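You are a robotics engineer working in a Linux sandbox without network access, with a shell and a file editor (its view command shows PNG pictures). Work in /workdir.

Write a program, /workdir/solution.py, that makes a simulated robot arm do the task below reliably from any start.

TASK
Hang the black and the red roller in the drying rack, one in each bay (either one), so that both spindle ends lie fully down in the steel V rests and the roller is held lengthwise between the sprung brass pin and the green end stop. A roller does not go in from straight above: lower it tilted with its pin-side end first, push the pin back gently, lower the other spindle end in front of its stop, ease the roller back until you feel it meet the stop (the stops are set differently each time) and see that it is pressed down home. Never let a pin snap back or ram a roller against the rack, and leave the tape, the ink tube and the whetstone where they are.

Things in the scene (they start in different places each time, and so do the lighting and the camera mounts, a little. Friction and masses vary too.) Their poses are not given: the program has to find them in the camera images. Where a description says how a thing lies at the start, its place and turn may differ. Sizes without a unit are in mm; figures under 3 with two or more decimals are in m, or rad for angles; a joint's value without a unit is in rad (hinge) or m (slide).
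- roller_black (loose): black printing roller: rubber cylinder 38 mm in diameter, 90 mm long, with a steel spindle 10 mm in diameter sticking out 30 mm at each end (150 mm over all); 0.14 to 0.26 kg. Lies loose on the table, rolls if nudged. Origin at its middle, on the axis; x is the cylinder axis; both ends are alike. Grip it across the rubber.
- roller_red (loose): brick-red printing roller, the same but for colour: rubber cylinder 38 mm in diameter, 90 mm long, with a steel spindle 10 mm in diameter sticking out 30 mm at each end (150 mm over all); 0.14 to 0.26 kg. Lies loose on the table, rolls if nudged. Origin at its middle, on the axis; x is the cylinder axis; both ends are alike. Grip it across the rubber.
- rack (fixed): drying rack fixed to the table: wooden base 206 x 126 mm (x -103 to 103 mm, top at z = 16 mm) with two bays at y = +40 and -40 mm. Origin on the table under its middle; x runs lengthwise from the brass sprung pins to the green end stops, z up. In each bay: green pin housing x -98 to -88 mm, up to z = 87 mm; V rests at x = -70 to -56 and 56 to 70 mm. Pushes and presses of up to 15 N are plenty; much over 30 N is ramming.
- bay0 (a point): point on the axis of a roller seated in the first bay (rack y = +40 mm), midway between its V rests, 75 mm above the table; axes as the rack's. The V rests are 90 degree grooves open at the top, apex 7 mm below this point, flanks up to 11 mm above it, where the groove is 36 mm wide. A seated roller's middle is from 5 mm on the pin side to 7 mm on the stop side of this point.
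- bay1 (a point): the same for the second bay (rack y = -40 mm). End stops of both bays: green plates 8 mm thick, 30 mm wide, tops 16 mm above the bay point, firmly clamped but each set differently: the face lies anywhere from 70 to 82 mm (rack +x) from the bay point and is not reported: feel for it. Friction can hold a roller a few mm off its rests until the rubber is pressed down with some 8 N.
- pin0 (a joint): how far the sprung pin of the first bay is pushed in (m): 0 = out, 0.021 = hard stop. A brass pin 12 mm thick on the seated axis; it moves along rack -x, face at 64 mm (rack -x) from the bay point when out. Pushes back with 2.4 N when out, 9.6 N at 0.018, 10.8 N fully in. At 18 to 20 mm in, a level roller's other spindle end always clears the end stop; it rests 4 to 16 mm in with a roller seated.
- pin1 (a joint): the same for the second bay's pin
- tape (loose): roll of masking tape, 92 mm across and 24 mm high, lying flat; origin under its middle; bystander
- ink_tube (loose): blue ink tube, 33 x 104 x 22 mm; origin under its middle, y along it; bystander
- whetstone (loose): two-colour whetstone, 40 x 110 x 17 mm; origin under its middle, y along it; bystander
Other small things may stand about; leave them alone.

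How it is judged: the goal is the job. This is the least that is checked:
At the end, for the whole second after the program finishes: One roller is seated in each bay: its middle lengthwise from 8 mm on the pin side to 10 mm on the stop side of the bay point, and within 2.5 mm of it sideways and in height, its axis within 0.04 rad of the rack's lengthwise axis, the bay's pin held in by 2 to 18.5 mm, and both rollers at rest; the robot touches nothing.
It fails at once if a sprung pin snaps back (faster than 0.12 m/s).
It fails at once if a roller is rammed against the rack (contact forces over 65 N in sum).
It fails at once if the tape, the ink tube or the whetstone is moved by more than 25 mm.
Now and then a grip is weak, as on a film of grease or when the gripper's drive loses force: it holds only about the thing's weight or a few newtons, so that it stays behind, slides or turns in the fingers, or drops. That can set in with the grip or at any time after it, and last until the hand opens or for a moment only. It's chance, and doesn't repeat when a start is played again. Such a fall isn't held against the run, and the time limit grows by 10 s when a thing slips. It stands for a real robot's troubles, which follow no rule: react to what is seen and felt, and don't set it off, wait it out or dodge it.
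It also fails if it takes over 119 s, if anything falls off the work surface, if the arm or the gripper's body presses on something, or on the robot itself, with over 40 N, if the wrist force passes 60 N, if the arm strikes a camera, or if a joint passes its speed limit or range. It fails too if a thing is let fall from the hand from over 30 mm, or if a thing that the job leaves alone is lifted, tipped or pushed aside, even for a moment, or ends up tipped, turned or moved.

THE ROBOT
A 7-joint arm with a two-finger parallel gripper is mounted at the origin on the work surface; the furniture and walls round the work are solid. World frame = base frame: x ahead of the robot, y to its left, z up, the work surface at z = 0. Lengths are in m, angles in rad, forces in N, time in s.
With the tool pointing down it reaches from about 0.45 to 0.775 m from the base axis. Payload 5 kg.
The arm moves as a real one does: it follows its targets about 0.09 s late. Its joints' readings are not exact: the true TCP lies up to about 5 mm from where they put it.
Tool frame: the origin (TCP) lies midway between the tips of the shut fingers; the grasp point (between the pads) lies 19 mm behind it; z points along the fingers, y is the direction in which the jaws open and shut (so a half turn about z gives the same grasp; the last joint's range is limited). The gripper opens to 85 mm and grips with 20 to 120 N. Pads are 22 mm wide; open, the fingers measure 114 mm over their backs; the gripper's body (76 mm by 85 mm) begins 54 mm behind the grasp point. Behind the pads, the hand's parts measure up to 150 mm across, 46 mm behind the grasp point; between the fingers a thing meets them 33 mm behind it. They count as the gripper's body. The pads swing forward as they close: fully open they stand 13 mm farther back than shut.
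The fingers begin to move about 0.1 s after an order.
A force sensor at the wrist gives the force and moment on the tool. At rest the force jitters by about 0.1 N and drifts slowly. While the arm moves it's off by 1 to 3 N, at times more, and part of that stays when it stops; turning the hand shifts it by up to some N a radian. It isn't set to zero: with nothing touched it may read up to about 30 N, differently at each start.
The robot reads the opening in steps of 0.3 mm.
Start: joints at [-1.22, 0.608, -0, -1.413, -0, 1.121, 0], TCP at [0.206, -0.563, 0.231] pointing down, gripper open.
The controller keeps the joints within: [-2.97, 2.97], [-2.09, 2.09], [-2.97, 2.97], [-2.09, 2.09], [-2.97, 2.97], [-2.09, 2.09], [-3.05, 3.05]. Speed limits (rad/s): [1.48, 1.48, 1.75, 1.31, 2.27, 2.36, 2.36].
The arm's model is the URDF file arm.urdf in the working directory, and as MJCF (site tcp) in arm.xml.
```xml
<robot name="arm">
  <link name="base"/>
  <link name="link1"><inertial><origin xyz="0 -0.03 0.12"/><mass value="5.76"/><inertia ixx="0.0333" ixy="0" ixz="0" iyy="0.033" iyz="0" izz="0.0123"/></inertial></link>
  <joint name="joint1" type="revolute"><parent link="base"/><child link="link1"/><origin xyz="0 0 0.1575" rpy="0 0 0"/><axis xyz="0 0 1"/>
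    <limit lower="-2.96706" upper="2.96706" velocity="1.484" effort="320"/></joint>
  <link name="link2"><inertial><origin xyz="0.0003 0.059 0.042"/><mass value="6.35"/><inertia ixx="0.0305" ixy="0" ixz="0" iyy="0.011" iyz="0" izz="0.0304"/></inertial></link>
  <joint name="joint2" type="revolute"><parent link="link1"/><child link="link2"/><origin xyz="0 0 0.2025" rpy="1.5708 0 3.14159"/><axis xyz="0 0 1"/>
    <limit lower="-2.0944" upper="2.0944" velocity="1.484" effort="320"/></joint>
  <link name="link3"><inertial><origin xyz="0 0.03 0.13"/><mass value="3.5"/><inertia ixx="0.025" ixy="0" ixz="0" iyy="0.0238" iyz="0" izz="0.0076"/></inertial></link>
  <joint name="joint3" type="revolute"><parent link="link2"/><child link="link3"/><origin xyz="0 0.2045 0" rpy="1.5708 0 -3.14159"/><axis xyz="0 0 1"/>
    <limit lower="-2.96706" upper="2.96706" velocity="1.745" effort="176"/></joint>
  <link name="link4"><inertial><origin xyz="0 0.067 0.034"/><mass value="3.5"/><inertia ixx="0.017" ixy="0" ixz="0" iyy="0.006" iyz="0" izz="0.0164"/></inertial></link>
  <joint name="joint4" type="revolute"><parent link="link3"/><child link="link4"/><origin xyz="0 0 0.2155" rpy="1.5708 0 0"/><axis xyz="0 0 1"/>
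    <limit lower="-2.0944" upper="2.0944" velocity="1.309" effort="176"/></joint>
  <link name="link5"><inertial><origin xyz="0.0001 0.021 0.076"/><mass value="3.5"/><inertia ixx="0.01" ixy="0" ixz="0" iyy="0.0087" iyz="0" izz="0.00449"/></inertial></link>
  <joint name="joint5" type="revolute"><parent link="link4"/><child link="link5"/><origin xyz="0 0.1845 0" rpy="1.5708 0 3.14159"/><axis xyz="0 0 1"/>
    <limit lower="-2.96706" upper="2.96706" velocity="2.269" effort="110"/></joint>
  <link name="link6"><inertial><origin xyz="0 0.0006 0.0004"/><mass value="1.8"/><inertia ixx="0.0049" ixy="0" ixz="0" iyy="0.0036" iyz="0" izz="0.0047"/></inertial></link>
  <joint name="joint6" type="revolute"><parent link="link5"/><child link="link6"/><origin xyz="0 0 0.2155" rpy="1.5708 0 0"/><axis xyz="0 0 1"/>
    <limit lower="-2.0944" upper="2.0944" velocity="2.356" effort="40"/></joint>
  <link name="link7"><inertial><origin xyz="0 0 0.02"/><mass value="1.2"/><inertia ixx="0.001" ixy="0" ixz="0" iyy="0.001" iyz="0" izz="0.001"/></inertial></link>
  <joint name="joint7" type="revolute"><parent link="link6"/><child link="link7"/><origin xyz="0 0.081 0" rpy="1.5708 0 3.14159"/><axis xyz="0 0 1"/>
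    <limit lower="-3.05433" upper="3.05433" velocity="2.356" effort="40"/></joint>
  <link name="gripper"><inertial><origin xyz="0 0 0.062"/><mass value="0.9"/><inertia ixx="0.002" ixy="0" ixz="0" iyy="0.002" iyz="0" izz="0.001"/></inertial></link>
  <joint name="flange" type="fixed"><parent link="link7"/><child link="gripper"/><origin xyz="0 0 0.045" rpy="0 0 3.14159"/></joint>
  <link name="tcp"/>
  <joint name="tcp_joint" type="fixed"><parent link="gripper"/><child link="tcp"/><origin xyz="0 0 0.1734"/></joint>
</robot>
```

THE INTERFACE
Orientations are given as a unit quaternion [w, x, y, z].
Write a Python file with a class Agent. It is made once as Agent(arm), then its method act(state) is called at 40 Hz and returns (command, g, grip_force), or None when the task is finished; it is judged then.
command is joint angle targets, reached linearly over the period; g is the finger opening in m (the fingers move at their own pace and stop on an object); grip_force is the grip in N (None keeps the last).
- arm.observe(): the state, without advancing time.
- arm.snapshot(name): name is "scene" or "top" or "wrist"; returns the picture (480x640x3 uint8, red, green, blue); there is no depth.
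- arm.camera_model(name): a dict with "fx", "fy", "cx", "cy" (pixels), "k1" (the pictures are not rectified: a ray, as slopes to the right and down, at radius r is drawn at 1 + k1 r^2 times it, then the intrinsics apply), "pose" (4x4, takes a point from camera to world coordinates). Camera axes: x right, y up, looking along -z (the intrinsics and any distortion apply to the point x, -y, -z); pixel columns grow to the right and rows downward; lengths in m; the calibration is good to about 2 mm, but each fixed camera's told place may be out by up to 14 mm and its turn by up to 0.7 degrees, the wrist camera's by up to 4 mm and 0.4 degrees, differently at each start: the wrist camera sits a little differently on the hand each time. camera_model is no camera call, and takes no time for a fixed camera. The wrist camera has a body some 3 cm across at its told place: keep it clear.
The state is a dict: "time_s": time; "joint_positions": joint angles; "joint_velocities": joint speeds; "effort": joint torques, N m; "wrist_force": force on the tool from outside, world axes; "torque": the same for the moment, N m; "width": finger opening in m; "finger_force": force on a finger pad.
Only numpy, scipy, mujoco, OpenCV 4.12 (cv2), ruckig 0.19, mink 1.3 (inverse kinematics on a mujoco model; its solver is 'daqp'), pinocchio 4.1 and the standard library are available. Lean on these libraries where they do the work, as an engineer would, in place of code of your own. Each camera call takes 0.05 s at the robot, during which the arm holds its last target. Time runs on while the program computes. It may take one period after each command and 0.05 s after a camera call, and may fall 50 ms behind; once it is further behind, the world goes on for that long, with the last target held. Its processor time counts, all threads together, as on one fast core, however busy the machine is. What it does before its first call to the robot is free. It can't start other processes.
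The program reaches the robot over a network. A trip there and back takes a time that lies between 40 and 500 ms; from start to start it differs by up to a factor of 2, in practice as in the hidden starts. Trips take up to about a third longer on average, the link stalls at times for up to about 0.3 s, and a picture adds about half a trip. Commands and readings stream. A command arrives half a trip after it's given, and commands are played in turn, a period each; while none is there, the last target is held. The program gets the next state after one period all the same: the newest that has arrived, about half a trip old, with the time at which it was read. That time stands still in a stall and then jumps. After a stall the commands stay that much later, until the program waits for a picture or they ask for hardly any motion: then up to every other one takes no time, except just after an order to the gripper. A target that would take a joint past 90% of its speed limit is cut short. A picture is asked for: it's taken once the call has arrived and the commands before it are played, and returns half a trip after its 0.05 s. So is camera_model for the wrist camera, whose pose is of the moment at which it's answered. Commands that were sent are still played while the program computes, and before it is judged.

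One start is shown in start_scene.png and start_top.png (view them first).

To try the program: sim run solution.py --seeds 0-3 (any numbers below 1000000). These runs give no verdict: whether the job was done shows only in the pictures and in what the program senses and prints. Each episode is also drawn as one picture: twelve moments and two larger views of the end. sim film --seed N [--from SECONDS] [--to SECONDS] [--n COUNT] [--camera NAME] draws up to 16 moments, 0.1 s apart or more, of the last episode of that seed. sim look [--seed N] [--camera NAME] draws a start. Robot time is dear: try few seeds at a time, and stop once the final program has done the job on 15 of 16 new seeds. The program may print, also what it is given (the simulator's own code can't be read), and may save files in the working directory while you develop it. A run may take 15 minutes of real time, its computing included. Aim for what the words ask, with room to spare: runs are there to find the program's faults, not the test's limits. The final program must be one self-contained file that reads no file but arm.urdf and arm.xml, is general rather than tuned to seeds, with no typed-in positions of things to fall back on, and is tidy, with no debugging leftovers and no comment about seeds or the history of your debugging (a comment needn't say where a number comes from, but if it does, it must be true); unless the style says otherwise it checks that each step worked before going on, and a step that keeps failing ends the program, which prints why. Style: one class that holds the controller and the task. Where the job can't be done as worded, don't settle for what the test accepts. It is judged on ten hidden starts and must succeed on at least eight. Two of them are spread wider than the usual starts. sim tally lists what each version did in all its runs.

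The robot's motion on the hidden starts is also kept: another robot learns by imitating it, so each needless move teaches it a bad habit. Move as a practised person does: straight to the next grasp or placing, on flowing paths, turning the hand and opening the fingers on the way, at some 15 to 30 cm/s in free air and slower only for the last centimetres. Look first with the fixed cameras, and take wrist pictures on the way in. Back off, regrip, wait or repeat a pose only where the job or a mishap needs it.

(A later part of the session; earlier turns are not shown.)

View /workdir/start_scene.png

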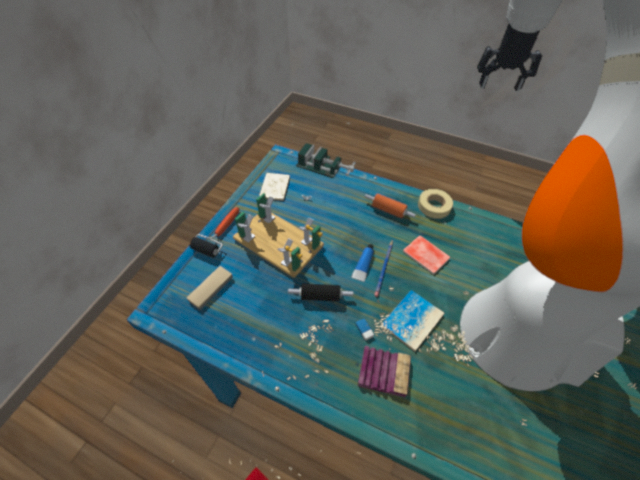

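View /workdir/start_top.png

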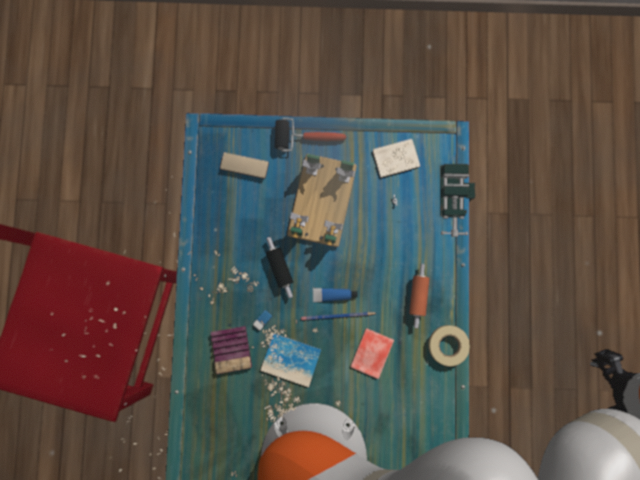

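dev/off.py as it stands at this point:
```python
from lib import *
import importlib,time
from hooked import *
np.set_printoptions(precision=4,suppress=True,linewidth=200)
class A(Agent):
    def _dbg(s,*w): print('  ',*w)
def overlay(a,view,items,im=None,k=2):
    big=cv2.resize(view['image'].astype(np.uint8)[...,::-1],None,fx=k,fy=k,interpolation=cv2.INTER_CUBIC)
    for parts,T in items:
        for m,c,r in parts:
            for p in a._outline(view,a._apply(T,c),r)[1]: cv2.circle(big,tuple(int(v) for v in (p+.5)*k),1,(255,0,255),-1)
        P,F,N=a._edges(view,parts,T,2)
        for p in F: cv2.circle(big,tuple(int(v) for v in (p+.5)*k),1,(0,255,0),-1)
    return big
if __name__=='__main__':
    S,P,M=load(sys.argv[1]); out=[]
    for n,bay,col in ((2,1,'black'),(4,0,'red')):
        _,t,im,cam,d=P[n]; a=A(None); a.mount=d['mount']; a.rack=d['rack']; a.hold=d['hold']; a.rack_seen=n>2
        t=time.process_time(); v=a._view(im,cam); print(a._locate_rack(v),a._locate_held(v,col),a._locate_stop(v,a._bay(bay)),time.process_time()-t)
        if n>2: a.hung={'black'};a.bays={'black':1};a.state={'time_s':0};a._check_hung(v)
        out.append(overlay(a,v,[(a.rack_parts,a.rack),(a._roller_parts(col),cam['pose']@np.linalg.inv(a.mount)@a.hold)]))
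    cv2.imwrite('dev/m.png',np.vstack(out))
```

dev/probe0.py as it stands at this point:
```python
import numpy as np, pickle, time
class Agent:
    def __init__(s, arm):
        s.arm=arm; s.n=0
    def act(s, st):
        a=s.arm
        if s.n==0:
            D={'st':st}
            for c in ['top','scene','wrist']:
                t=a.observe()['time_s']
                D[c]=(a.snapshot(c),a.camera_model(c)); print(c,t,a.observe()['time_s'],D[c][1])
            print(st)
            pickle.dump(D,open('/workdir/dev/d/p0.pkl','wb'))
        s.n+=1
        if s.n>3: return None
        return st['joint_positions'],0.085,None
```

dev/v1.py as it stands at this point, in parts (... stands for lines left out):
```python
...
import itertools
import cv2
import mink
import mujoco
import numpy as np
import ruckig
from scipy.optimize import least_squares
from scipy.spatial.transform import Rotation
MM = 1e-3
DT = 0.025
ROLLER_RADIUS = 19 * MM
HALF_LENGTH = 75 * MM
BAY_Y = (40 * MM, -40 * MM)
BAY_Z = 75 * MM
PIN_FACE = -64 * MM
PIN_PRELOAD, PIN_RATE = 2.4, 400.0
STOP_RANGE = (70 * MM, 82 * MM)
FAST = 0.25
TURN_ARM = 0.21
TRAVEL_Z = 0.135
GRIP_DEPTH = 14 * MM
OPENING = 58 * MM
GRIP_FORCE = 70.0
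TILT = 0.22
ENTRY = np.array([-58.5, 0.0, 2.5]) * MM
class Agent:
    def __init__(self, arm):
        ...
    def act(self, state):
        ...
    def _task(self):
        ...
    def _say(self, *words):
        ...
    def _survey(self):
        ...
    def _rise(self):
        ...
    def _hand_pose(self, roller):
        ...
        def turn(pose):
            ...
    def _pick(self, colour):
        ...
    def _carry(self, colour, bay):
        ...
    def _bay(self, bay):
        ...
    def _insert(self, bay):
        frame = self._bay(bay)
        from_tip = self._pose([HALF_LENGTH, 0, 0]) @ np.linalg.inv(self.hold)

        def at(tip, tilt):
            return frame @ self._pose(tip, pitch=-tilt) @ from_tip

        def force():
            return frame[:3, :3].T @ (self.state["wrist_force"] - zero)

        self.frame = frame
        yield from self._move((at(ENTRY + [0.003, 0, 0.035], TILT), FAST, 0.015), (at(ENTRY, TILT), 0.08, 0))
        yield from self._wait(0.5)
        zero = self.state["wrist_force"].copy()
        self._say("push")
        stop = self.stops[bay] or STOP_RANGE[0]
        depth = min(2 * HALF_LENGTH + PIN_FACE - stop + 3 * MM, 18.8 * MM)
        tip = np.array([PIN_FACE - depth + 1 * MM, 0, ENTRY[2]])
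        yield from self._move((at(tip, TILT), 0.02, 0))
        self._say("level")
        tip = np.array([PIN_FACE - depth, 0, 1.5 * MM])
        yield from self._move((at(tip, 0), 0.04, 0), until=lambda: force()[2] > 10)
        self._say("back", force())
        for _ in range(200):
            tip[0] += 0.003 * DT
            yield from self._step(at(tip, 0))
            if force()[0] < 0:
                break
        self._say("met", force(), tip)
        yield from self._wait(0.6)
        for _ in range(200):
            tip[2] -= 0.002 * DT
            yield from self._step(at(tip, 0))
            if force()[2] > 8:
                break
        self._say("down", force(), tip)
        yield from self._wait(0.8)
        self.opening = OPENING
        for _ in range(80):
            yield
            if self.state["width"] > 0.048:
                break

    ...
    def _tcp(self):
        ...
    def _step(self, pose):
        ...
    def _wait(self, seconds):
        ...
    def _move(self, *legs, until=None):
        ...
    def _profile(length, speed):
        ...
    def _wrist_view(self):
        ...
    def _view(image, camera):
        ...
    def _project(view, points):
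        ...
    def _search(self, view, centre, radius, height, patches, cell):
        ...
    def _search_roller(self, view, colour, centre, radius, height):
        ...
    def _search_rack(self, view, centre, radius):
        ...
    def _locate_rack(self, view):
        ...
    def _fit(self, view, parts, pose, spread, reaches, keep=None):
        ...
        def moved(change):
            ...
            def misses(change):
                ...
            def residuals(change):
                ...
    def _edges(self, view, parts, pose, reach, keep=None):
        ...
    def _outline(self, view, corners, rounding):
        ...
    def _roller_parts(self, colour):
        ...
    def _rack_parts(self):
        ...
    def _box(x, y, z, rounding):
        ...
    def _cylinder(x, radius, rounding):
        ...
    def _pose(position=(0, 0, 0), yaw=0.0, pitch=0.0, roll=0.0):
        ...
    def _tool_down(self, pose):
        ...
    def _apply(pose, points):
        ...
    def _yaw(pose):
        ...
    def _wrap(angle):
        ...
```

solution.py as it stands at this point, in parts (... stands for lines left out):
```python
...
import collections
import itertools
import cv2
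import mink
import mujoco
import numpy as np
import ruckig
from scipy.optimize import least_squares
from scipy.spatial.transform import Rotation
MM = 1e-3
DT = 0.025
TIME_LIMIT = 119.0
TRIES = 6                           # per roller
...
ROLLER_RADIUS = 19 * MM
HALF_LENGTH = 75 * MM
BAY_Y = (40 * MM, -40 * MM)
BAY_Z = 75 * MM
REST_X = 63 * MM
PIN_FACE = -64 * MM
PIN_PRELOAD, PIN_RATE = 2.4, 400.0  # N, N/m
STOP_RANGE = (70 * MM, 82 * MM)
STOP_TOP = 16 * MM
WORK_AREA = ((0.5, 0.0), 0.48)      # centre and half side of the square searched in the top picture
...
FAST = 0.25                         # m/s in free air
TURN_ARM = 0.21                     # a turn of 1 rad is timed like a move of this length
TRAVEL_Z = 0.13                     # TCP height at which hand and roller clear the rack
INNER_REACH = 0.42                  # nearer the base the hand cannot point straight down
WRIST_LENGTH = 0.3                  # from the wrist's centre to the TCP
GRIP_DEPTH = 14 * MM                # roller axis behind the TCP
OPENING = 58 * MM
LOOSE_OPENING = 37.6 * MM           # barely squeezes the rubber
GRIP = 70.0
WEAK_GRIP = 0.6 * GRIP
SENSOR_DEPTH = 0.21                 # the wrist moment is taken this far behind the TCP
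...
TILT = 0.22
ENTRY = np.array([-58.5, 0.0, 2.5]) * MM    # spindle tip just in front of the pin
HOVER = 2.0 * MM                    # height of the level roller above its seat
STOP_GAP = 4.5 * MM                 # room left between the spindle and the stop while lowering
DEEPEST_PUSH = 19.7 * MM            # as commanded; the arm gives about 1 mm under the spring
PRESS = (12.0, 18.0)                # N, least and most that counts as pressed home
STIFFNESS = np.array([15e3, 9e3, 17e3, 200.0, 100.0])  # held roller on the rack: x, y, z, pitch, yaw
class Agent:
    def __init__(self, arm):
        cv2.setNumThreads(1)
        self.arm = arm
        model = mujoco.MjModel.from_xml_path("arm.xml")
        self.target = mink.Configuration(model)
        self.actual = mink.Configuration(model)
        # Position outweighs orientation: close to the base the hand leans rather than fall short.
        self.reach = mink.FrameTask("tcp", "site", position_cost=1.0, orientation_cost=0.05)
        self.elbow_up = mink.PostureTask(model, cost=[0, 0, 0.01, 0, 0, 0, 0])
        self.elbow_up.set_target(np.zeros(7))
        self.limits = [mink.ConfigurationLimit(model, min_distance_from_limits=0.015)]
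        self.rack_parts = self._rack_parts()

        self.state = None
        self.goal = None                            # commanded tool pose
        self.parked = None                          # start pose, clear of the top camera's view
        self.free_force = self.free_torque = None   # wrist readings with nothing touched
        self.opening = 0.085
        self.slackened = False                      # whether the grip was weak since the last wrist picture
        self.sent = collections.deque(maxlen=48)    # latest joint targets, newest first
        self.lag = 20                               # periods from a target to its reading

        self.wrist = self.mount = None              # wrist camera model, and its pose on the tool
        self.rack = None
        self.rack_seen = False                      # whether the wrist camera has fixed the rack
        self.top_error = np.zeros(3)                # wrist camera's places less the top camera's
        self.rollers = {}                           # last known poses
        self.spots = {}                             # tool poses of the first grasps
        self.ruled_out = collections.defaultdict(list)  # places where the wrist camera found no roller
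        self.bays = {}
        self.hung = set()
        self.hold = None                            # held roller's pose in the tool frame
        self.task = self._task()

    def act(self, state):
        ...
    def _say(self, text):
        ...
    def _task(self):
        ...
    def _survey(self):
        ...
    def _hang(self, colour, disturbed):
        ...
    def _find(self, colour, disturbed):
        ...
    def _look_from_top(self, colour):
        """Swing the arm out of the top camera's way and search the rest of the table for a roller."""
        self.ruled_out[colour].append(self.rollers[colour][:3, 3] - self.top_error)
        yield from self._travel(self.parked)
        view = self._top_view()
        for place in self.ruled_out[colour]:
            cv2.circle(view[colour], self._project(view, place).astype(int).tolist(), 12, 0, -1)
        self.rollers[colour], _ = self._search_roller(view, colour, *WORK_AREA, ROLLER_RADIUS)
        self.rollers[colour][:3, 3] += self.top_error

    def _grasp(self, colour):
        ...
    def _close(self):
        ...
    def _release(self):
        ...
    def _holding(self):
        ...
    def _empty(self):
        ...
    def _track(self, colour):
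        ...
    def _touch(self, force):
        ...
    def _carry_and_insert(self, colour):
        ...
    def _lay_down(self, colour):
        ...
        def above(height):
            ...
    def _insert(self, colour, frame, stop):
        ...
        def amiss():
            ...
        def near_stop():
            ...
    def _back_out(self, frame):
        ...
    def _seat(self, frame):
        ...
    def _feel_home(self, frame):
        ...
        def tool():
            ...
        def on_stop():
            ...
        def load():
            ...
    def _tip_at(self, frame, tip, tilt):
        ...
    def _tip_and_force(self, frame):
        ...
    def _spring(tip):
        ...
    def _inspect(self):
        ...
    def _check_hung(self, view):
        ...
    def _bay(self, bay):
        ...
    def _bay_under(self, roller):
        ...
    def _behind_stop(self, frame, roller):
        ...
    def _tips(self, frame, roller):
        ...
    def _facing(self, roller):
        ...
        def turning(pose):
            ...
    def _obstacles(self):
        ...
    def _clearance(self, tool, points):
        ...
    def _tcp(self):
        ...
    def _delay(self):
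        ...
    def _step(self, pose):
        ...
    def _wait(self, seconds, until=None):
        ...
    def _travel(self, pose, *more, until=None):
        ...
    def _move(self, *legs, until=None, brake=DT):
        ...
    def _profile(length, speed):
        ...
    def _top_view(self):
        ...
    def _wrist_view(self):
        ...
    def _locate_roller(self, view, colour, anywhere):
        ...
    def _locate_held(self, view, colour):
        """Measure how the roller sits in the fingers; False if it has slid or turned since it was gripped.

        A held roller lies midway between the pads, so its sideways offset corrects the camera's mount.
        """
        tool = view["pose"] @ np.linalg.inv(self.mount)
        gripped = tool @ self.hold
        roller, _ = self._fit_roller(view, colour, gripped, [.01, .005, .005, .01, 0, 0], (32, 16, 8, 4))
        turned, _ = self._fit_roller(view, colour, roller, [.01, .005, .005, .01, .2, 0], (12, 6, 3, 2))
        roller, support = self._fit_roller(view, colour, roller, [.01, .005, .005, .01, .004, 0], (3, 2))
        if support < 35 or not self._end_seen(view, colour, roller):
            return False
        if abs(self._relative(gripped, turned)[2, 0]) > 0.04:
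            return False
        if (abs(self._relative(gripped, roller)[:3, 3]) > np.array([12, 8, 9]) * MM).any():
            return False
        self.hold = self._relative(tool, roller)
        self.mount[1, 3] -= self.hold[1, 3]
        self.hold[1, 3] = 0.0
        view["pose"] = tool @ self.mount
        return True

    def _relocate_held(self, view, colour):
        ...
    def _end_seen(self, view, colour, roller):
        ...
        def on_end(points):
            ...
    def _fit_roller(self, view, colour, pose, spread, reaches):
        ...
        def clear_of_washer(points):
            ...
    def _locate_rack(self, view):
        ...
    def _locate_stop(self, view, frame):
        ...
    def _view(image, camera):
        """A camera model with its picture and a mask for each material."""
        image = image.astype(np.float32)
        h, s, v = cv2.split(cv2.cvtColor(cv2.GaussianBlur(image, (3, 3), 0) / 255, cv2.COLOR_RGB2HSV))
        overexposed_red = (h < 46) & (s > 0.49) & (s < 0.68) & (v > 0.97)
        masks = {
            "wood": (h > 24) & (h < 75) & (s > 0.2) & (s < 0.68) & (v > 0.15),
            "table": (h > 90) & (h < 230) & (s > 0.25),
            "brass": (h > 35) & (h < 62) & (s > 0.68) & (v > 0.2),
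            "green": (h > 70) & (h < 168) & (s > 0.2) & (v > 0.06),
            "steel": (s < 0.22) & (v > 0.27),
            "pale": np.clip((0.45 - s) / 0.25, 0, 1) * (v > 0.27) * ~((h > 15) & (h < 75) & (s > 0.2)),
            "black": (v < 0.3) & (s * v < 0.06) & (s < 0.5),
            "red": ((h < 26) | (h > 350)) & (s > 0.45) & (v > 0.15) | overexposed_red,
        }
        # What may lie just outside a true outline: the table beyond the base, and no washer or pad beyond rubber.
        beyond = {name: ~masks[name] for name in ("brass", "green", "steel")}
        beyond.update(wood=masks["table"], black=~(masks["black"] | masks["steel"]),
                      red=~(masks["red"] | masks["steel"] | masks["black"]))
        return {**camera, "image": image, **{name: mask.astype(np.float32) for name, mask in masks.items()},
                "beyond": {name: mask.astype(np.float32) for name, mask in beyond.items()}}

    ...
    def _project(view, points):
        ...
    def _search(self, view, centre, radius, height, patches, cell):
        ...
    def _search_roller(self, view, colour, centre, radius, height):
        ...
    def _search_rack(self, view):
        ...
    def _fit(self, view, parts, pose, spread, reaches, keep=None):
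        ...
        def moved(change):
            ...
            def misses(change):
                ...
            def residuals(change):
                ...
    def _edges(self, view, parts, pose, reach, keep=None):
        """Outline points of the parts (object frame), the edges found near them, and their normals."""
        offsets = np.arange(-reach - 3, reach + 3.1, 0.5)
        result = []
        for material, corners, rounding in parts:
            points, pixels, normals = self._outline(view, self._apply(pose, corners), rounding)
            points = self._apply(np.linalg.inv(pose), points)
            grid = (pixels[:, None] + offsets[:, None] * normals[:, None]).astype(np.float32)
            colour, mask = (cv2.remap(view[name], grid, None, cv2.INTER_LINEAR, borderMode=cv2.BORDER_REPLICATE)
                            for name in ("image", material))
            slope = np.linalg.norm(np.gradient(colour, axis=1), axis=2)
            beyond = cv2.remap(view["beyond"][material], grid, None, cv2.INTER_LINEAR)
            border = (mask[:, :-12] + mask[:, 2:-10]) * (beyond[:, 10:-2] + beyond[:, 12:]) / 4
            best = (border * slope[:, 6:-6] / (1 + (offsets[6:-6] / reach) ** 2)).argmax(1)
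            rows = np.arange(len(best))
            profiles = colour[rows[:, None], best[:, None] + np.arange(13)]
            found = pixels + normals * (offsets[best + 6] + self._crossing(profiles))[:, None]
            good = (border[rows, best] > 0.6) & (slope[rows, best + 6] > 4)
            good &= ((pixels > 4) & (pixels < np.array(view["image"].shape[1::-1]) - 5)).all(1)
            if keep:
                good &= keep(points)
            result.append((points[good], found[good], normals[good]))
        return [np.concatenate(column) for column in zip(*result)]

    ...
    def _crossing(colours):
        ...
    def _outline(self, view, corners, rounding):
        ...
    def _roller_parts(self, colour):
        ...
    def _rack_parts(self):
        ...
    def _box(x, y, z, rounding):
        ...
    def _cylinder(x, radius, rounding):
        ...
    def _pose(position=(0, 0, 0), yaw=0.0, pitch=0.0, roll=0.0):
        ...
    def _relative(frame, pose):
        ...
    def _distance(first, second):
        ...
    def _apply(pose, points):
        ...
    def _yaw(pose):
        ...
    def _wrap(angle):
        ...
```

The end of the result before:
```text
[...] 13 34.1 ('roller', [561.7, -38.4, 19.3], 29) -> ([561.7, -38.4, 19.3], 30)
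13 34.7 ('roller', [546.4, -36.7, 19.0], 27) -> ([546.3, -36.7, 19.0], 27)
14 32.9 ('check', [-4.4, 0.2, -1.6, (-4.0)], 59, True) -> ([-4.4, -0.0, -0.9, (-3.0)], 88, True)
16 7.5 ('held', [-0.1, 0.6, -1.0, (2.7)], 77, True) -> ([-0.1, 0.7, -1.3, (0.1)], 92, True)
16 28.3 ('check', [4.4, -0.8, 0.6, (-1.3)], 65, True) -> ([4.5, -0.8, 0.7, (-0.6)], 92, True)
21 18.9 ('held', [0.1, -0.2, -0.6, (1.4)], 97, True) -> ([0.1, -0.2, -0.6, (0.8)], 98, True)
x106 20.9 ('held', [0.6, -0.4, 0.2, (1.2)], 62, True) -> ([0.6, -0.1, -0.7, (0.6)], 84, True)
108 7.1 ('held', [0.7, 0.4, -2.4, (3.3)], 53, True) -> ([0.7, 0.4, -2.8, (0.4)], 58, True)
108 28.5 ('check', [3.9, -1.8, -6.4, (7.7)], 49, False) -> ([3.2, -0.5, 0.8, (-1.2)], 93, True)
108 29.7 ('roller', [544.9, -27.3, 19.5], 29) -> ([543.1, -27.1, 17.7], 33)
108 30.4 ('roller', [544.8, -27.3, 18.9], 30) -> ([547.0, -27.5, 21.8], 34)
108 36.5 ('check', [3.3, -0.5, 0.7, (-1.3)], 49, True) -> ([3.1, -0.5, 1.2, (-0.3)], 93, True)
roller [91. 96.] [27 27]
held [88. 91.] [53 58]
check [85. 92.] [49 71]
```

```bash
cd /workdir && python3 - <<'P'
s=open('dev/hooked.py').read()
def rep(a,b):
    global s
    assert s.count(a)==1,(s.count(a),a)
    s=s.replace(a,b)
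rep("(v < 0.42) & (s < 0.66), ","(v < 0.48) & (s < 0.66), ")
rep('''        self.ruled_out = collections.defaultdict(list)  # places where the wrist camera found no roller
''','''        self.misses = collections.defaultdict(list)  # places where the wrist camera found no roller
''')
rep('''        """Swing the arm out of the top camera's way and search the rest of the table for a roller."""
        self.ruled_out[colour]''','''        """Swing the arm out of the top camera's way and search for a roller; each miss counts against its place."""
        self.misses[colour]''')
rep('''        for place in self.ruled_out[colour]:
            cv2.circle(view[colour], self._project(view, place).astype(int).tolist(), 12, 0, -1)
''','''        for place in self.misses[colour]:
            pixel = self._project(view, place).astype(int).tolist()
            view[colour] *= cv2.circle(np.ones_like(view[colour]), pixel, 22, 0.55, -1)
''')
open('dev/hooked.py','w').write(s)
P
python3 dev/reg.py 6 $(seq 6 29) x30 x31 x32 102 x106 108 | sed 's/np.float64//g' | grep -v "^13"
cat > dev/top2.py <<'P'
from off import *
import glob
a=A(None); cam=pickle.load(open('dev/d/p0.pkl','rb'))['top'][1]; ims=[];rows=[]
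for f in sorted(glob.glob('dev/top/*.png')):
    im=cv2.imread(f); v=a._view(im[...,::-1],cam); R,rs=a._search_rack(v); L=[(R,.103)]; row=[f[-7:-4],round(rs,2),R[:2,3].round(2).tolist(),round(float(a._yaw(R)),2)]
    for c in('black','red'):
        T,sc=a._search_roller(v,c,(.5,0),.48,.019); L.append((T,.075)); v2=dict(v); v2[c]=v[c]*cv2.circle(np.ones_like(v[c]),a._project(v,T[:3,3]).astype(int).tolist(),25,0,-1)
        row+=[round(sc,2),round(a._search_roller(v2,c,(.5,0),.48,.019)[1],2)]
    for T,h in L:
        p=a._project(v,a._apply(T,np.array([[-h,0,0],[h,0,0]]))).astype(int); cv2.line(im,tuple(p[0].tolist()),tuple(p[1].tolist()),(0,255,0),1)
    rows.append((min(row[4]-row[5],row[6]-row[7],rs-.9),row,cv2.putText(im[70:400,140:500].copy(),row[0],(5,20),0,.7,(255,255,255),2)))
rows.sort(key=lambda r:r[0])
for r in rows[:15]: print(round(r[0],2),r[1])
cv2.imwrite('dev/t.png',np.vstack([np.hstack([r[2] for r in rows[i:i+4]]) for i in (0,4,8)]))
P
python3 dev/top2.py
python3 - <<'P'
import sys;sys.path.insert(0,'/workdir/dev')
from off import *
S,P,M=load('x106');_,t,im,cam,d=P[-1];a=A(None);v=a._view(im,cam)
a.rollers={'black':a._pose([.79,.07,.019])}
g,sc=a._search_roller(v,'black',(.79,.07),.12,.019);print('brayer',g[:3,3],sc,a._fit_roller(v,'black',g,[.01,.01,.003,.1,0,0],(8,4,2,2))[1],a._fit_roller(v,'black',g,[.01,.01,.01,.1,.1,0],(12,6,3,2))[1])
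for _,t,im,cam,d in (P[3],P[-1]):
  a.rollers=d['rollers'];a._locate_roller(a._view(im,cam),'black',False)
P
```

View /workdir/dev/t.png

```text
7 7.6 ('held', [0.1, 1.3, -1.3, (0.2)], 95, True) -> ([0.1, 1.3, -1.4, (1.6)], 98, True)
9 24.3 ('check', [6.3, -1.6, 2.9, (1.0)], 50, True) -> ([6.4, -0.8, 0.8, (-1.4)], 85, True)
12 8.2 ('held', [-0.3, 0.2, -0.9, (-0.0)], 93, True) -> ([-0.3, 0.3, -1.0, (1.0)], 96, True)
14 32.9 ('check', [-4.4, 0.2, -1.6, (-4.0)], 59, True) -> ([-4.4, -0.0, -0.9, (-3.0)], 88, True)
16 7.5 ('held', [-0.1, 0.6, -1.0, (2.7)], 77, True) -> ([-0.1, 0.7, -1.3, (-0.1)], 93, True)
16 28.3 ('check', [4.4, -0.8, 0.6, (-1.3)], 65, True) -> ([4.5, -0.8, 0.7, (-0.6)], 92, True)
27 6.6 ('held', [-0.2, -2.5, -1.9, (0.8)], 80, True) -> ([-0.2, -2.5, -1.9, (1.4)], 81, True)
x106 20.9 ('held', [0.6, -0.4, 0.2, (1.2)], 62, True) -> ([0.6, -0.1, -0.7, (0.6)], 84, True)
108 7.1 ('held', [0.7, 0.4, -2.4, (3.3)], 53, True) -> ([0.7, 0.4, -2.8, (0.6)], 58, True)
108 28.5 ('check', [3.9, -1.8, -6.4, (7.7)], 49, False) -> ([3.2, -0.5, 0.8, (-1.2)], 93, True)
108 29.7 ('roller', [544.9, -27.3, 19.5], 29) -> ([543.1, -27.1, 17.7], 33)
108 30.4 ('roller', [544.8, -27.3, 18.9], 30) -> ([547.0, -27.5, 21.8], 34)
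108 36.5 ('check', [3.3, -0.5, 0.7, (-1.3)], 49, True) -> ([3.1, -0.5, 1.2, (-0.3)], 93, True)
roller [91. 95.] [27 27]
held [88. 91.] [53 58]
check [85. 92.] [49 71]
0.16 ['296', 1.06, [0.54, -0.01], -0.21, 1.41, 1.07, 1.51, 0.87]
0.21 ['302', 1.44, [0.62, 0.11], 0.0, 1.42, 0.74, 1.08, 0.87]
0.22 ['308', 1.45, [0.61, 0.04], 0.0, 1.62, 0.77, 1.13, 0.91]
0.22 ['234', 1.34, [0.6, 0.02], 0.0, 1.05, 0.83, 1.65, 0.94]
0.23 ['221', 1.45, [0.58, 0.07], 0.1, 1.21, 0.76, 1.16, 0.93]
0.23 ['212', 1.28, [0.58, -0.06], 0.1, 1.46, 0.77, 1.1, 0.87]
0.24 ['214', 1.44, [0.59, 0.05], 0.21, 1.4, 1.04, 1.15, 0.91]
0.26 ['220', 1.2, [0.58, 0.01], 0.21, 1.25, 0.79, 1.18, 0.92]
0.28 ['314', 1.18, [0.6, -0.01], 0.0, 1.41, 0.76, 1.4, 0.9]
0.28 ['300', 1.18, [0.53, -0.01], -0.1, 1.33, 0.8, 1.39, 0.81]
0.3 ['243', 1.42, [0.6, 0.04], 0.21, 1.45, 0.79, 1.19, 0.89]
0.3 ['266', 1.29, [0.6, -0.01], 0.0, 1.08, 0.78, 1.3, 0.9]
0.31 ['205', 1.36, [0.63, 0.0], -0.1, 1.52, 0.98, 1.29, 0.98]
0.32 ['217', 1.44, [0.62, 0.08], 0.1, 1.43, 0.85, 1.25, 0.93]
0.32 ['262', 1.22, [0.55, 0.01], 0.21, 1.51, 0.78, 1.43, 0.92]
brayer [0.75  0.082 0.019] 0.7152748703956604 10 11
   roller black [0.5603 0.1531 0.0193] 111 [0.5595 0.1561 0.019 ]
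   roller black [0.5599 0.1523 0.0194] 98 [0.5602 0.1532 0.0232]
```

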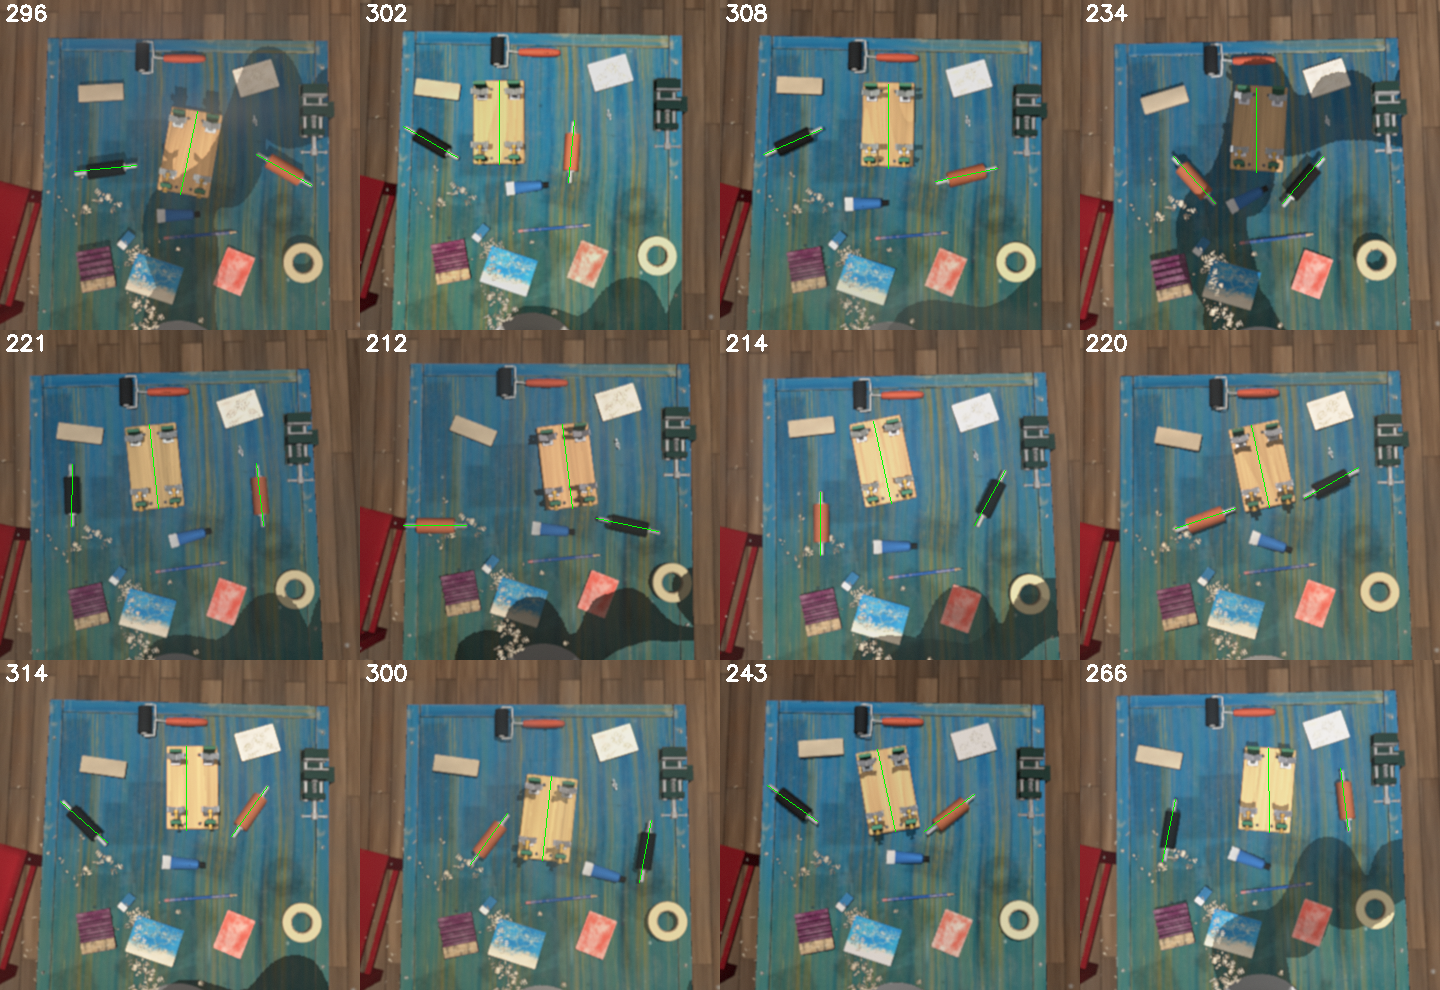

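```bash
cd /workdir && cp dev/hooked.py dev/old_sol.py && sed -i 's/(v < 0.48) & (s < 0.66)/(v < 0.42) \& (s < 0.66)/' dev/old_sol.py && python3 - <<'P'
s=open('dev/hooked.py').read()
def rep(a,b):
    global s
    assert s.count(a)==1,(s.count(a),a)
    s=s.replace(a,b)
rep('''            "dark": (v < 0.48) & (s < 0.66),        # black rubber tinted by glare or a smudge, but also some shadows
''','')
rep(''' | overexposed_red,
''',''' | overexposed_red,
            # Rubber tinted by glare or a smudge on the lens; these also take in some shadows.
            "hazy black": (v < 0.42) & (s < 0.66),
            "hazy red": ((h < 29) | (h > 330)) & (s > 0.12) & (v > 0.15) | overexposed_red,
''')
rep('beyond["black"] = beyond["dark"] =','beyond["black"] =')
rep('''            if material == "black" and reach <= DARK_REACH:   # this close to the outline, a shadow's edge is unlikely
                material = "dark"
''','''            # Close to the outline a stray edge is unlikely, so the more lenient mask is safe.
            inside = view.get(f"hazy {material}", view[material]) if reach <= 6 else view[material]
''')
rep('''            colour, mask = (cv2.remap(view[name], grid, None, cv2.INTER_LINEAR, borderMode=cv2.BORDER_REPLICATE)
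                            for name in ("image", material))
''','''            colour, mask = (cv2.remap(layer, grid, None, cv2.INTER_LINEAR, borderMode=cv2.BORDER_REPLICATE)
                            for layer in (view["image"], inside))
''')
rep("DARK_REACH = 6\n","")
open('dev/hooked.py','w').write(s)
P
cat > dev/smudge.py <<'P'
from off import *
import old_sol,hooked
def mk(mod):
    class A(mod.Agent):
        def _dbg(s,*w): s.out.append(w)
        def _say(s,w): s.out.append(('say',w))
    return A(None)
AG=[mk(old_sol),mk(hooked)];rng=np.random.default_rng(0);R={};alpha=float(sys.argv[1])
yy,xx=np.mgrid[:480,:640]
def smudge(im,c):
    w=(alpha*np.exp(-((xx-c[0])**2+(yy-c[1])**2)/2/55**2))[...,None];f=im.astype(np.float32)
    return (f*(1-w)+w*cv2.GaussianBlur(f,(0,0),14)).astype(np.uint8)
for s in sys.argv[2:]:
    S,P,M=load(s)
    for _,t,im,cam,d in P[1:]:
        ms=[m[2] for m in M if abs(m[1]-t)<1e-6]
        if any('anywhere' in m for m in ms): continue
        c=[x[2].split()[1] for x in M if x[2].startswith('roller') and x[1]<=t][-1]
        def run(a,im):
            a.out=[]; a.mount=d['mount'].copy(); a.rack=d['rack']; a.rack_seen=False; a.hold=d['hold']; a.rollers=d['rollers']; v=a._view(im,cam)
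            if ms[0].startswith('roller'): T=a._locate_roller(v,c,False); return 'roller',T is not None,a.out[-1][2]*1e3,a.out[-1][3]
            if ms[0].startswith('held'):
                ok=a._locate_held(v,c);n=a.out[-1][3]; ok2=a._locate_rack(v)
                return 'held',ok and ok2,a._relative(a.rack,cam['pose']@np.linalg.inv(d['mount'])@a.hold)[:3,3]*1e3+0,n
            ok=a._locate_rack(v); a.hung={'red','black'}; a.bays={k:int([x[2] for x in M if f'{k} roller is pressed' in x[2]][-1][-1]) for k in a.hung}; a._check_hung(v)
            return 'check',len(a.hung)==2,np.zeros(3),min(o[4] for o in a.out if o[0]=='check')
        if not ms or not ms[0].startswith(('roller','held','rack')): continue
        base=run(AG[0],im)
        for k in range(3 if alpha else 1):
            sm=smudge(im,rng.uniform((190,110),(370,300))) if alpha else im
            for i,a in enumerate(AG):
                r=run(a,sm); R.setdefault((r[0],c if r[0]!='check' else '',i),[]).append((r[1],abs(r[2]-base[2]).max() if r[1] else 0,r[3]))
for k,v in sorted(R.items()):
    v=np.array(v,float);print(k,len(v),'fail',int((1-v[:,0]).sum()),'err',np.percentile(v[:,1],[50,95,100]).round(2),'support',np.percentile(v[:,2],[0,10,50]).round())
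P
python3 dev/smudge.py 0 $(seq 14 25) 27 28 29 102 108 & python3 dev/smudge.py 0.65 $(seq 14 25) 27 28 29 102 108 > dev/sm.txt; wait; echo; cat dev/sm.txt
```

```text
('check', '', 0) 18 fail 0 err [0. 0. 0.] support [82. 84. 88.]
('check', '', 1) 18 fail 0 err [0. 0. 0.] support [82. 84. 88.]
('held', 'black', 0) 17 fail 0 err [0. 0. 0.] support [58. 76. 93.]
('held', 'black', 1) 17 fail 0 err [0. 0. 0.] support [58. 76. 93.]
('held', 'red', 0) 17 fail 0 err [0. 0. 0.] support [75. 83. 91.]
('held', 'red', 1) 17 fail 0 err [0.01 0.04 0.04] support [76. 84. 92.]
('roller', 'black', 0) 17 fail 0 err [0. 0. 0.] support [100. 101. 110.]
('roller', 'black', 1) 17 fail 0 err [0. 0. 0.] support [100. 101. 110.]
('roller', 'red', 0) 17 fail 0 err [0. 0. 0.] support [ 87.  95. 107.]
('roller', 'red', 1) 17 fail 0 err [0.01 0.02 0.03] support [ 87.  95. 107.]

('check', '', 0) 54 fail 1 err [0. 0. 0.] support [43. 68. 86.]
('check', '', 1) 54 fail 1 err [0. 0. 0.] support [58. 77. 87.]
('held', 'black', 0) 51 fail 0 err [0.05 0.31 1.06] support [47. 68. 92.]
('held', 'black', 1) 51 fail 0 err [0.05 0.31 1.06] support [47. 68. 92.]
('held', 'red', 0) 51 fail 4 err [0.05 0.12 0.25] support [63. 76. 85.]
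('held', 'red', 1) 51 fail 2 err [0.06 0.13 0.23] support [70. 80. 91.]
('roller', 'black', 0) 51 fail 0 err [0.03 0.1  3.42] support [ 71.  97. 107.]
('roller', 'black', 1) 51 fail 0 err [0.03 0.1  3.42] support [ 71.  97. 107.]
('roller', 'red', 0) 51 fail 1 err [0.05 0.29 0.7 ] support [38. 67. 89.]
('roller', 'red', 1) 51 fail 0 err [0.05 0.13 0.17] support [66. 81. 95.]
```

```bash
cd /workdir && sed -i 's/^                r=run(a,sm); R/                r=run(a,sm); (i and not r[1]) and print(s,t,r[0],c,[(o[0],o[3],o[6] if o[0]=="held" else o[1:3]) for o in a.out if o[0]!="say"]); R/' dev/smudge.py && python3 dev/smudge.py 0.65 $(seq 14 25) 27 28 29 102 108 | grep -v "^('"
```

```text
14 7.125 held red [('held', 87, array([-0.0184,  0.0645])), ('rack', 272, (array([557.8029, -48.7082,  -1.2654]), array([-0.0022,  0.0046,  0.1525])))]
18 6.4667 held red [('held', 72, array([-0.0124,  0.0578])), ('rack', 289, (array([529.0939, -60.7373,   0.3139]), array([-0.0032,  0.0048, -0.1873])))]
19 33.25 check black [('rack', 135, (array([569.9778,  26.2252,  -1.4841]), array([-0.0076, -0.0032, -0.201 ]))), ('check', array([ 0.0065, -0.0152]), ('black', array([1.71  , 7.4598, 0.5175]))), ('check', array([-0.001 , -0.0124]), ('red', array([0.8706, 7.1154, 1.5827])))]
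```

```bash
cd /workdir && sed -i 's/o\[6\] if o\[0\]=="held"/o[6:8] if o[0]=="held"/' dev/smudge.py && python3 dev/smudge.py 0.65 $(seq 14 18) | grep -v "^('" | cut -c1-100; python3 - <<'P'
import sys;sys.path.insert(0,'/workdir/dev')
from off import *
for s,t0,c in (('x31',40.6,'red'),('26',6.9,'red'),('18',20.6,'red'),('18',20.6,'black'),('3',12.2,'black')):
    S,P,M=load(s);_,t,im,cam,d=min(P,key=lambda p:abs(p[1]-t0));a=A(None);a.mount=d['mount'].copy();a.hold=d['hold'];print(s,t,a._locate_held(a._view(im,cam),c))
# how support separates turned from unturned: pretend the expected hold is off by a known pitch
for s,t0,c in (('20',7.1,None),('21',18.9,None),('24',7,None),('25',18.7,None)):
    S,P,M=load(s);_,t,im,cam,d=min(P,key=lambda p:abs(p[1]-t0));c=[x[2].split()[1] for x in M if x[2].startswith('roller') and x[1]<=t][-1]
    for p in (.03,-.03,.05,-.05,.08,-.08):
        class B(A):
            def _dbg(s,*w): s.w=w
        a=B(None);a.mount=d['mount'].copy();a.hold=d['hold']@a._pose(pitch=p);ok=a._locate_held(a._view(im,cam),c);print(s,c,p,ok,a.w[3],a.w[7],a.w[6][1].round(3),'dz',a.w[1][2].round(1))
P
```

```text
14 7.125 held red [('held', 87, (array([-0.0184,  0.0645]), 91)), ('rack', 272, (array([557.8029, -4
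18 6.4667 held red [('held', 72, (array([-0.0124,  0.0578]), 74)), ('rack', 289, (array([529.0939, -
   held [0.4637 0.14   0.001 ] [0.0003 0.006 ] 88 free [ 0.4101  0.3556 -0.6081] [-0.0078  0.0433] 89
x31 40.6 False
   held [ 0.3903  0.8881 -2.2062] [ 0.0007 -0.0024] 96 free [ 0.3789  0.8395 -2.0822] [ 0.003  -0.0129] 97
26 6.8583 True
   held [ 0.126  -0.9826 -5.0958] [ 0.0044 -0.    ] 36 free [ 0.1075 -0.9902 -4.7233] [ 0.0048 -0.0079] 36
18 20.575 True
   held [-0.0315  0.1349 -7.1778] [-0.0079 -0.0049] 98 free [ 0.0727 -0.0744 -6.5067] [-0.0008 -0.037 ] 102
18 20.575 True
   held [-0.1968 -0.1075 -0.8827] [0.0024 0.0011] 84 free [-0.1763 -0.1377 -0.7988] [0.0015 0.0092] 84
3 7.825 True
20 red 0.03 True 96 97 0.023 dz -1.0
20 red -0.03 True 94 94 -0.035 dz -2.0
20 red 0.05 False 97 97 0.042 dz -0.6
20 red -0.05 False 94 94 -0.054 dz -2.4
20 red 0.08 False 91 97 0.071 dz -0.1
20 red -0.08 False 89 95 -0.083 dz -3.3
21 black 0.03 False 98 97 0.042 dz 0.0
21 black -0.03 True 100 97 -0.016 dz -1.1
21 black 0.05 False 92 97 0.061 dz 0.5
21 black -0.05 True 100 97 -0.035 dz -1.6
21 black 0.08 False 92 99 0.09 dz 1.3
21 black -0.08 False 98 96 -0.068 dz -2.3
24 black 0.03 True 86 85 0.006 dz -2.8
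24 black -0.03 False 79 87 -0.051 dz -4.0
24 black 0.05 True 88 85 0.024 dz -2.5
24 black -0.05 False 69 87 -0.069 dz -4.5
24 black 0.08 False 82 86 0.052 dz -1.9
24 black -0.08 False 66 86 -0.098 dz -5.4
25 red 0.03 True 105 102 0.025 dz -2.4
25 red -0.03 True 103 102 -0.033 dz -3.4
25 red 0.05 False 103 102 0.044 dz -1.9
25 red -0.05 False 102 102 -0.052 dz -3.7
25 red 0.08 False 97 103 0.073 dz -1.2
25 red -0.08 False 96 102 -0.081 dz -4.0
```

```bash
cd /workdir && python3 - <<'P'
s=open('dev/hooked.py').read()
def rep(a,b):
    global s
    assert s.count(a)==1,(s.count(a),a)
    s=s.replace(a,b)
rep('''        if abs(self._relative(gripped, turned)[2, 0]) > 0.04:
            return False
''','''        # A slip is chance, so a turn that reads the same in two grips running comes from the lens.
        previous, self.seen_turn = self.seen_turn, self._relative(gripped, turned)[2, 0]
        if abs(self.seen_turn) > 0.04 and abs(self.seen_turn - previous) > 0.02:
            return False
''')
rep('''        self.task = self._task()
''','''        self.seen_turn = 0.0                        # how far the last held roller looked turned in the fingers
        self.task = self._task()
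''')
rep("defaultdict(list)  # places","defaultdict(list)     # places")
open('dev/hooked.py','w').write(s)
P
cat > dev/strip.py <<'P'
s=open('/workdir/dev/hooked.py').read()
s=s.replace('''    def _dbg(self, *words):
        pass

    def _dbg2(self, *words):
        pass

''','').replace("turned, turned_support =","turned, _ =")
s=''.join(l for l in s.splitlines(True) if 'self._dbg' not in l and l.strip()!='self.frame = frame')
open('/workdir/solution.py','w').write(s)
P
python3 dev/strip.py; awk 'length>120{print FNR": "length}' solution.py; grep -n -i "seed\|dbg\|debug\|ruled" solution.py; sed -n 72,96p solution.py; sed -n '/def _view/,/def _project/p' solution.py; sim run solution.py --seeds 106,400-404 | tee dev/final3.txt | sed 's/(forces smoothed.*limit)//' | grep -v printed
```

```text
        self.limits = [mink.ConfigurationLimit(model, min_distance_from_limits=0.015)]
        self.rack_parts = self._rack_parts()

        self.state = None
        self.goal = None                            # commanded tool pose
        self.parked = None                          # start pose, clear of the top camera's view
        self.free_force = self.free_torque = None   # wrist readings with nothing touched
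        self.opening = 0.085
        self.slackened = False                      # whether the grip was weak since the last wrist picture
        self.sent = collections.deque(maxlen=48)    # latest joint targets, newest first
        self.lag = 20                               # periods from a target to its reading

        self.wrist = self.mount = None              # wrist camera model, and its pose on the tool
        self.rack = None
        self.rack_seen = False                      # whether the wrist camera has fixed the rack
        self.top_error = np.zeros(3)                # wrist camera's places less the top camera's
        self.rollers = {}                           # last known poses
        self.spots = {}                             # tool poses of the first grasps
        self.misses = collections.defaultdict(list)     # places where the wrist camera found no roller
        self.bays = {}
        self.hung = set()
        self.hold = None                            # held roller's pose in the tool frame
        self.seen_turn = 0.0                        # how far the last held roller looked turned in the fingers
        self.task = self._task()

    def _view(image, camera):
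        """A camera model with its picture and a mask for each material."""
        image = image.astype(np.float32)
        h, s, v = cv2.split(cv2.cvtColor(cv2.GaussianBlur(image, (3, 3), 0) / 255, cv2.COLOR_RGB2HSV))
        overexposed_red = (h < 46) & (s > 0.49) & (s < 0.68) & (v > 0.97)
        masks = {
            "wood": (h > 24) & (h < 75) & (s > 0.2) & (s < 0.68) & (v > 0.15),
            "table": (h > 90) & (h < 230) & (s > 0.25),
            "brass": (h > 35) & (h < 62) & (s > 0.68) & (v > 0.2),
            "green": (h > 70) & (h < 168) & (s > 0.2) & (v > 0.06),
            "steel": (s < 0.22) & (v > 0.27),
            "pale": np.clip((0.45 - s) / 0.25, 0, 1) * (v > 0.27) * ~((h > 15) & (h < 75) & (s > 0.2)),
            "black": (v < 0.3) & (s * v < 0.06) & (s < 0.5),
            "red": ((h < 26) | (h > 350)) & (s > 0.45) & (v > 0.15) | overexposed_red,
            # Rubber tinted by glare or a smudge on the lens; these also take in some shadows.
            "hazy black": (v < 0.42) & (s < 0.66),
            "hazy red": ((h < 29) | (h > 330)) & (s > 0.12) & (v > 0.15) | overexposed_red,
        }
        # What may lie just outside a true outline: the table beyond the base, and no washer or pad beyond rubber.
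        beyond = {name: ~masks[name] for name in ("brass", "green", "steel")}
        beyond["wood"] = masks["table"]
        beyond["black"] = ~(masks["black"] | masks["steel"])
        beyond["red"] = beyond["black"] & ~masks["red"]
        return {**camera, "image": image, **{name: mask.astype(np.float32) for name, mask in masks.items()},
                "beyond": {name: mask.astype(np.float32) for name, mask in beyond.items()}}

    @staticmethod
    def _project(view, points):
seed 106: ran (31.16 s, 0.51 s of it while the program computed)
  peaks : {'wrist_N': 19.82, 'joint_speed': 0.45}
     14.9 s: the red roller is pressed home in bay 1
     28.2 s: the black roller is pressed home in bay 0
     29.7 s: both rollers are seated
seed 400: ran (32.8 s, 0.51 s of it while the program computed)
  peaks : {'wrist_N': 14.85, 'joint_speed': 0.44}
     14.6 s: the red roller is pressed home in bay 1
     29.4 s: the black roller is pressed home in bay 0
     31.3 s: both rollers are seated
seed 401: ran (34.18 s, 0.91 s of it while the program computed)
  peaks : {'wrist_N': 19.07, 'joint_speed': 0.4}
      5.5 s: the red roller did not stay put in the fingers
     16.4 s: the red roller is pressed home in bay 1
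     24.6 s: the roller feels wrong on its way in
     31.2 s: the black roller is pressed home in bay 0
     32.7 s: both rollers are seated
seed 402: ran (54.86 s, 1.13 s of it while the program computed)
  peaks : {'wrist_N': 18.11, 'joint_speed': 0.45}
      8.0 s: the black roller did not stay put in the fingers
     18.8 s: the black roller did not stay put in the fingers
     36.7 s: the black roller is pressed home in bay 1
     51.7 s: the red roller is pressed home in bay 0
     53.4 s: both rollers are seated
seed 403: ran (31.72 s, 0.57 s of it while the program computed)
  peaks : {'wrist_N': 39.89, 'joint_speed': 0.4}
     11.8 s: the roller feels wrong on its way in
     14.8 s: the red roller is pressed home in bay 1
     28.6 s: the black roller is pressed home in bay 0
     30.2 s: both rollers are seated
seed 404: ran (27.58 s, 0.65 s of it while the program computed)
  peaks : {'wrist_N': 20.58, 'joint_speed': 0.56}
     10.8 s: the roller feels wrong on its way in
     13.2 s: the red roller is pressed home in bay 1
     24.6 s: the black roller is pressed home in bay 0
     26.1 s: both rollers are seated
seed 106 drawn, picture: /workdir/pics/film_60_106.png
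seed 400 drawn, picture: /workdir/pics/film_60_400.png
seed 401 drawn, picture: /workdir/pics/film_60_401.png
seed 402 drawn, picture: /workdir/pics/film_60_402.png
seed 403 drawn, picture: /workdir/pics/film_60_403.png
seed 404 drawn, picture: /workdir/pics/film_60_404.png
6 run
```

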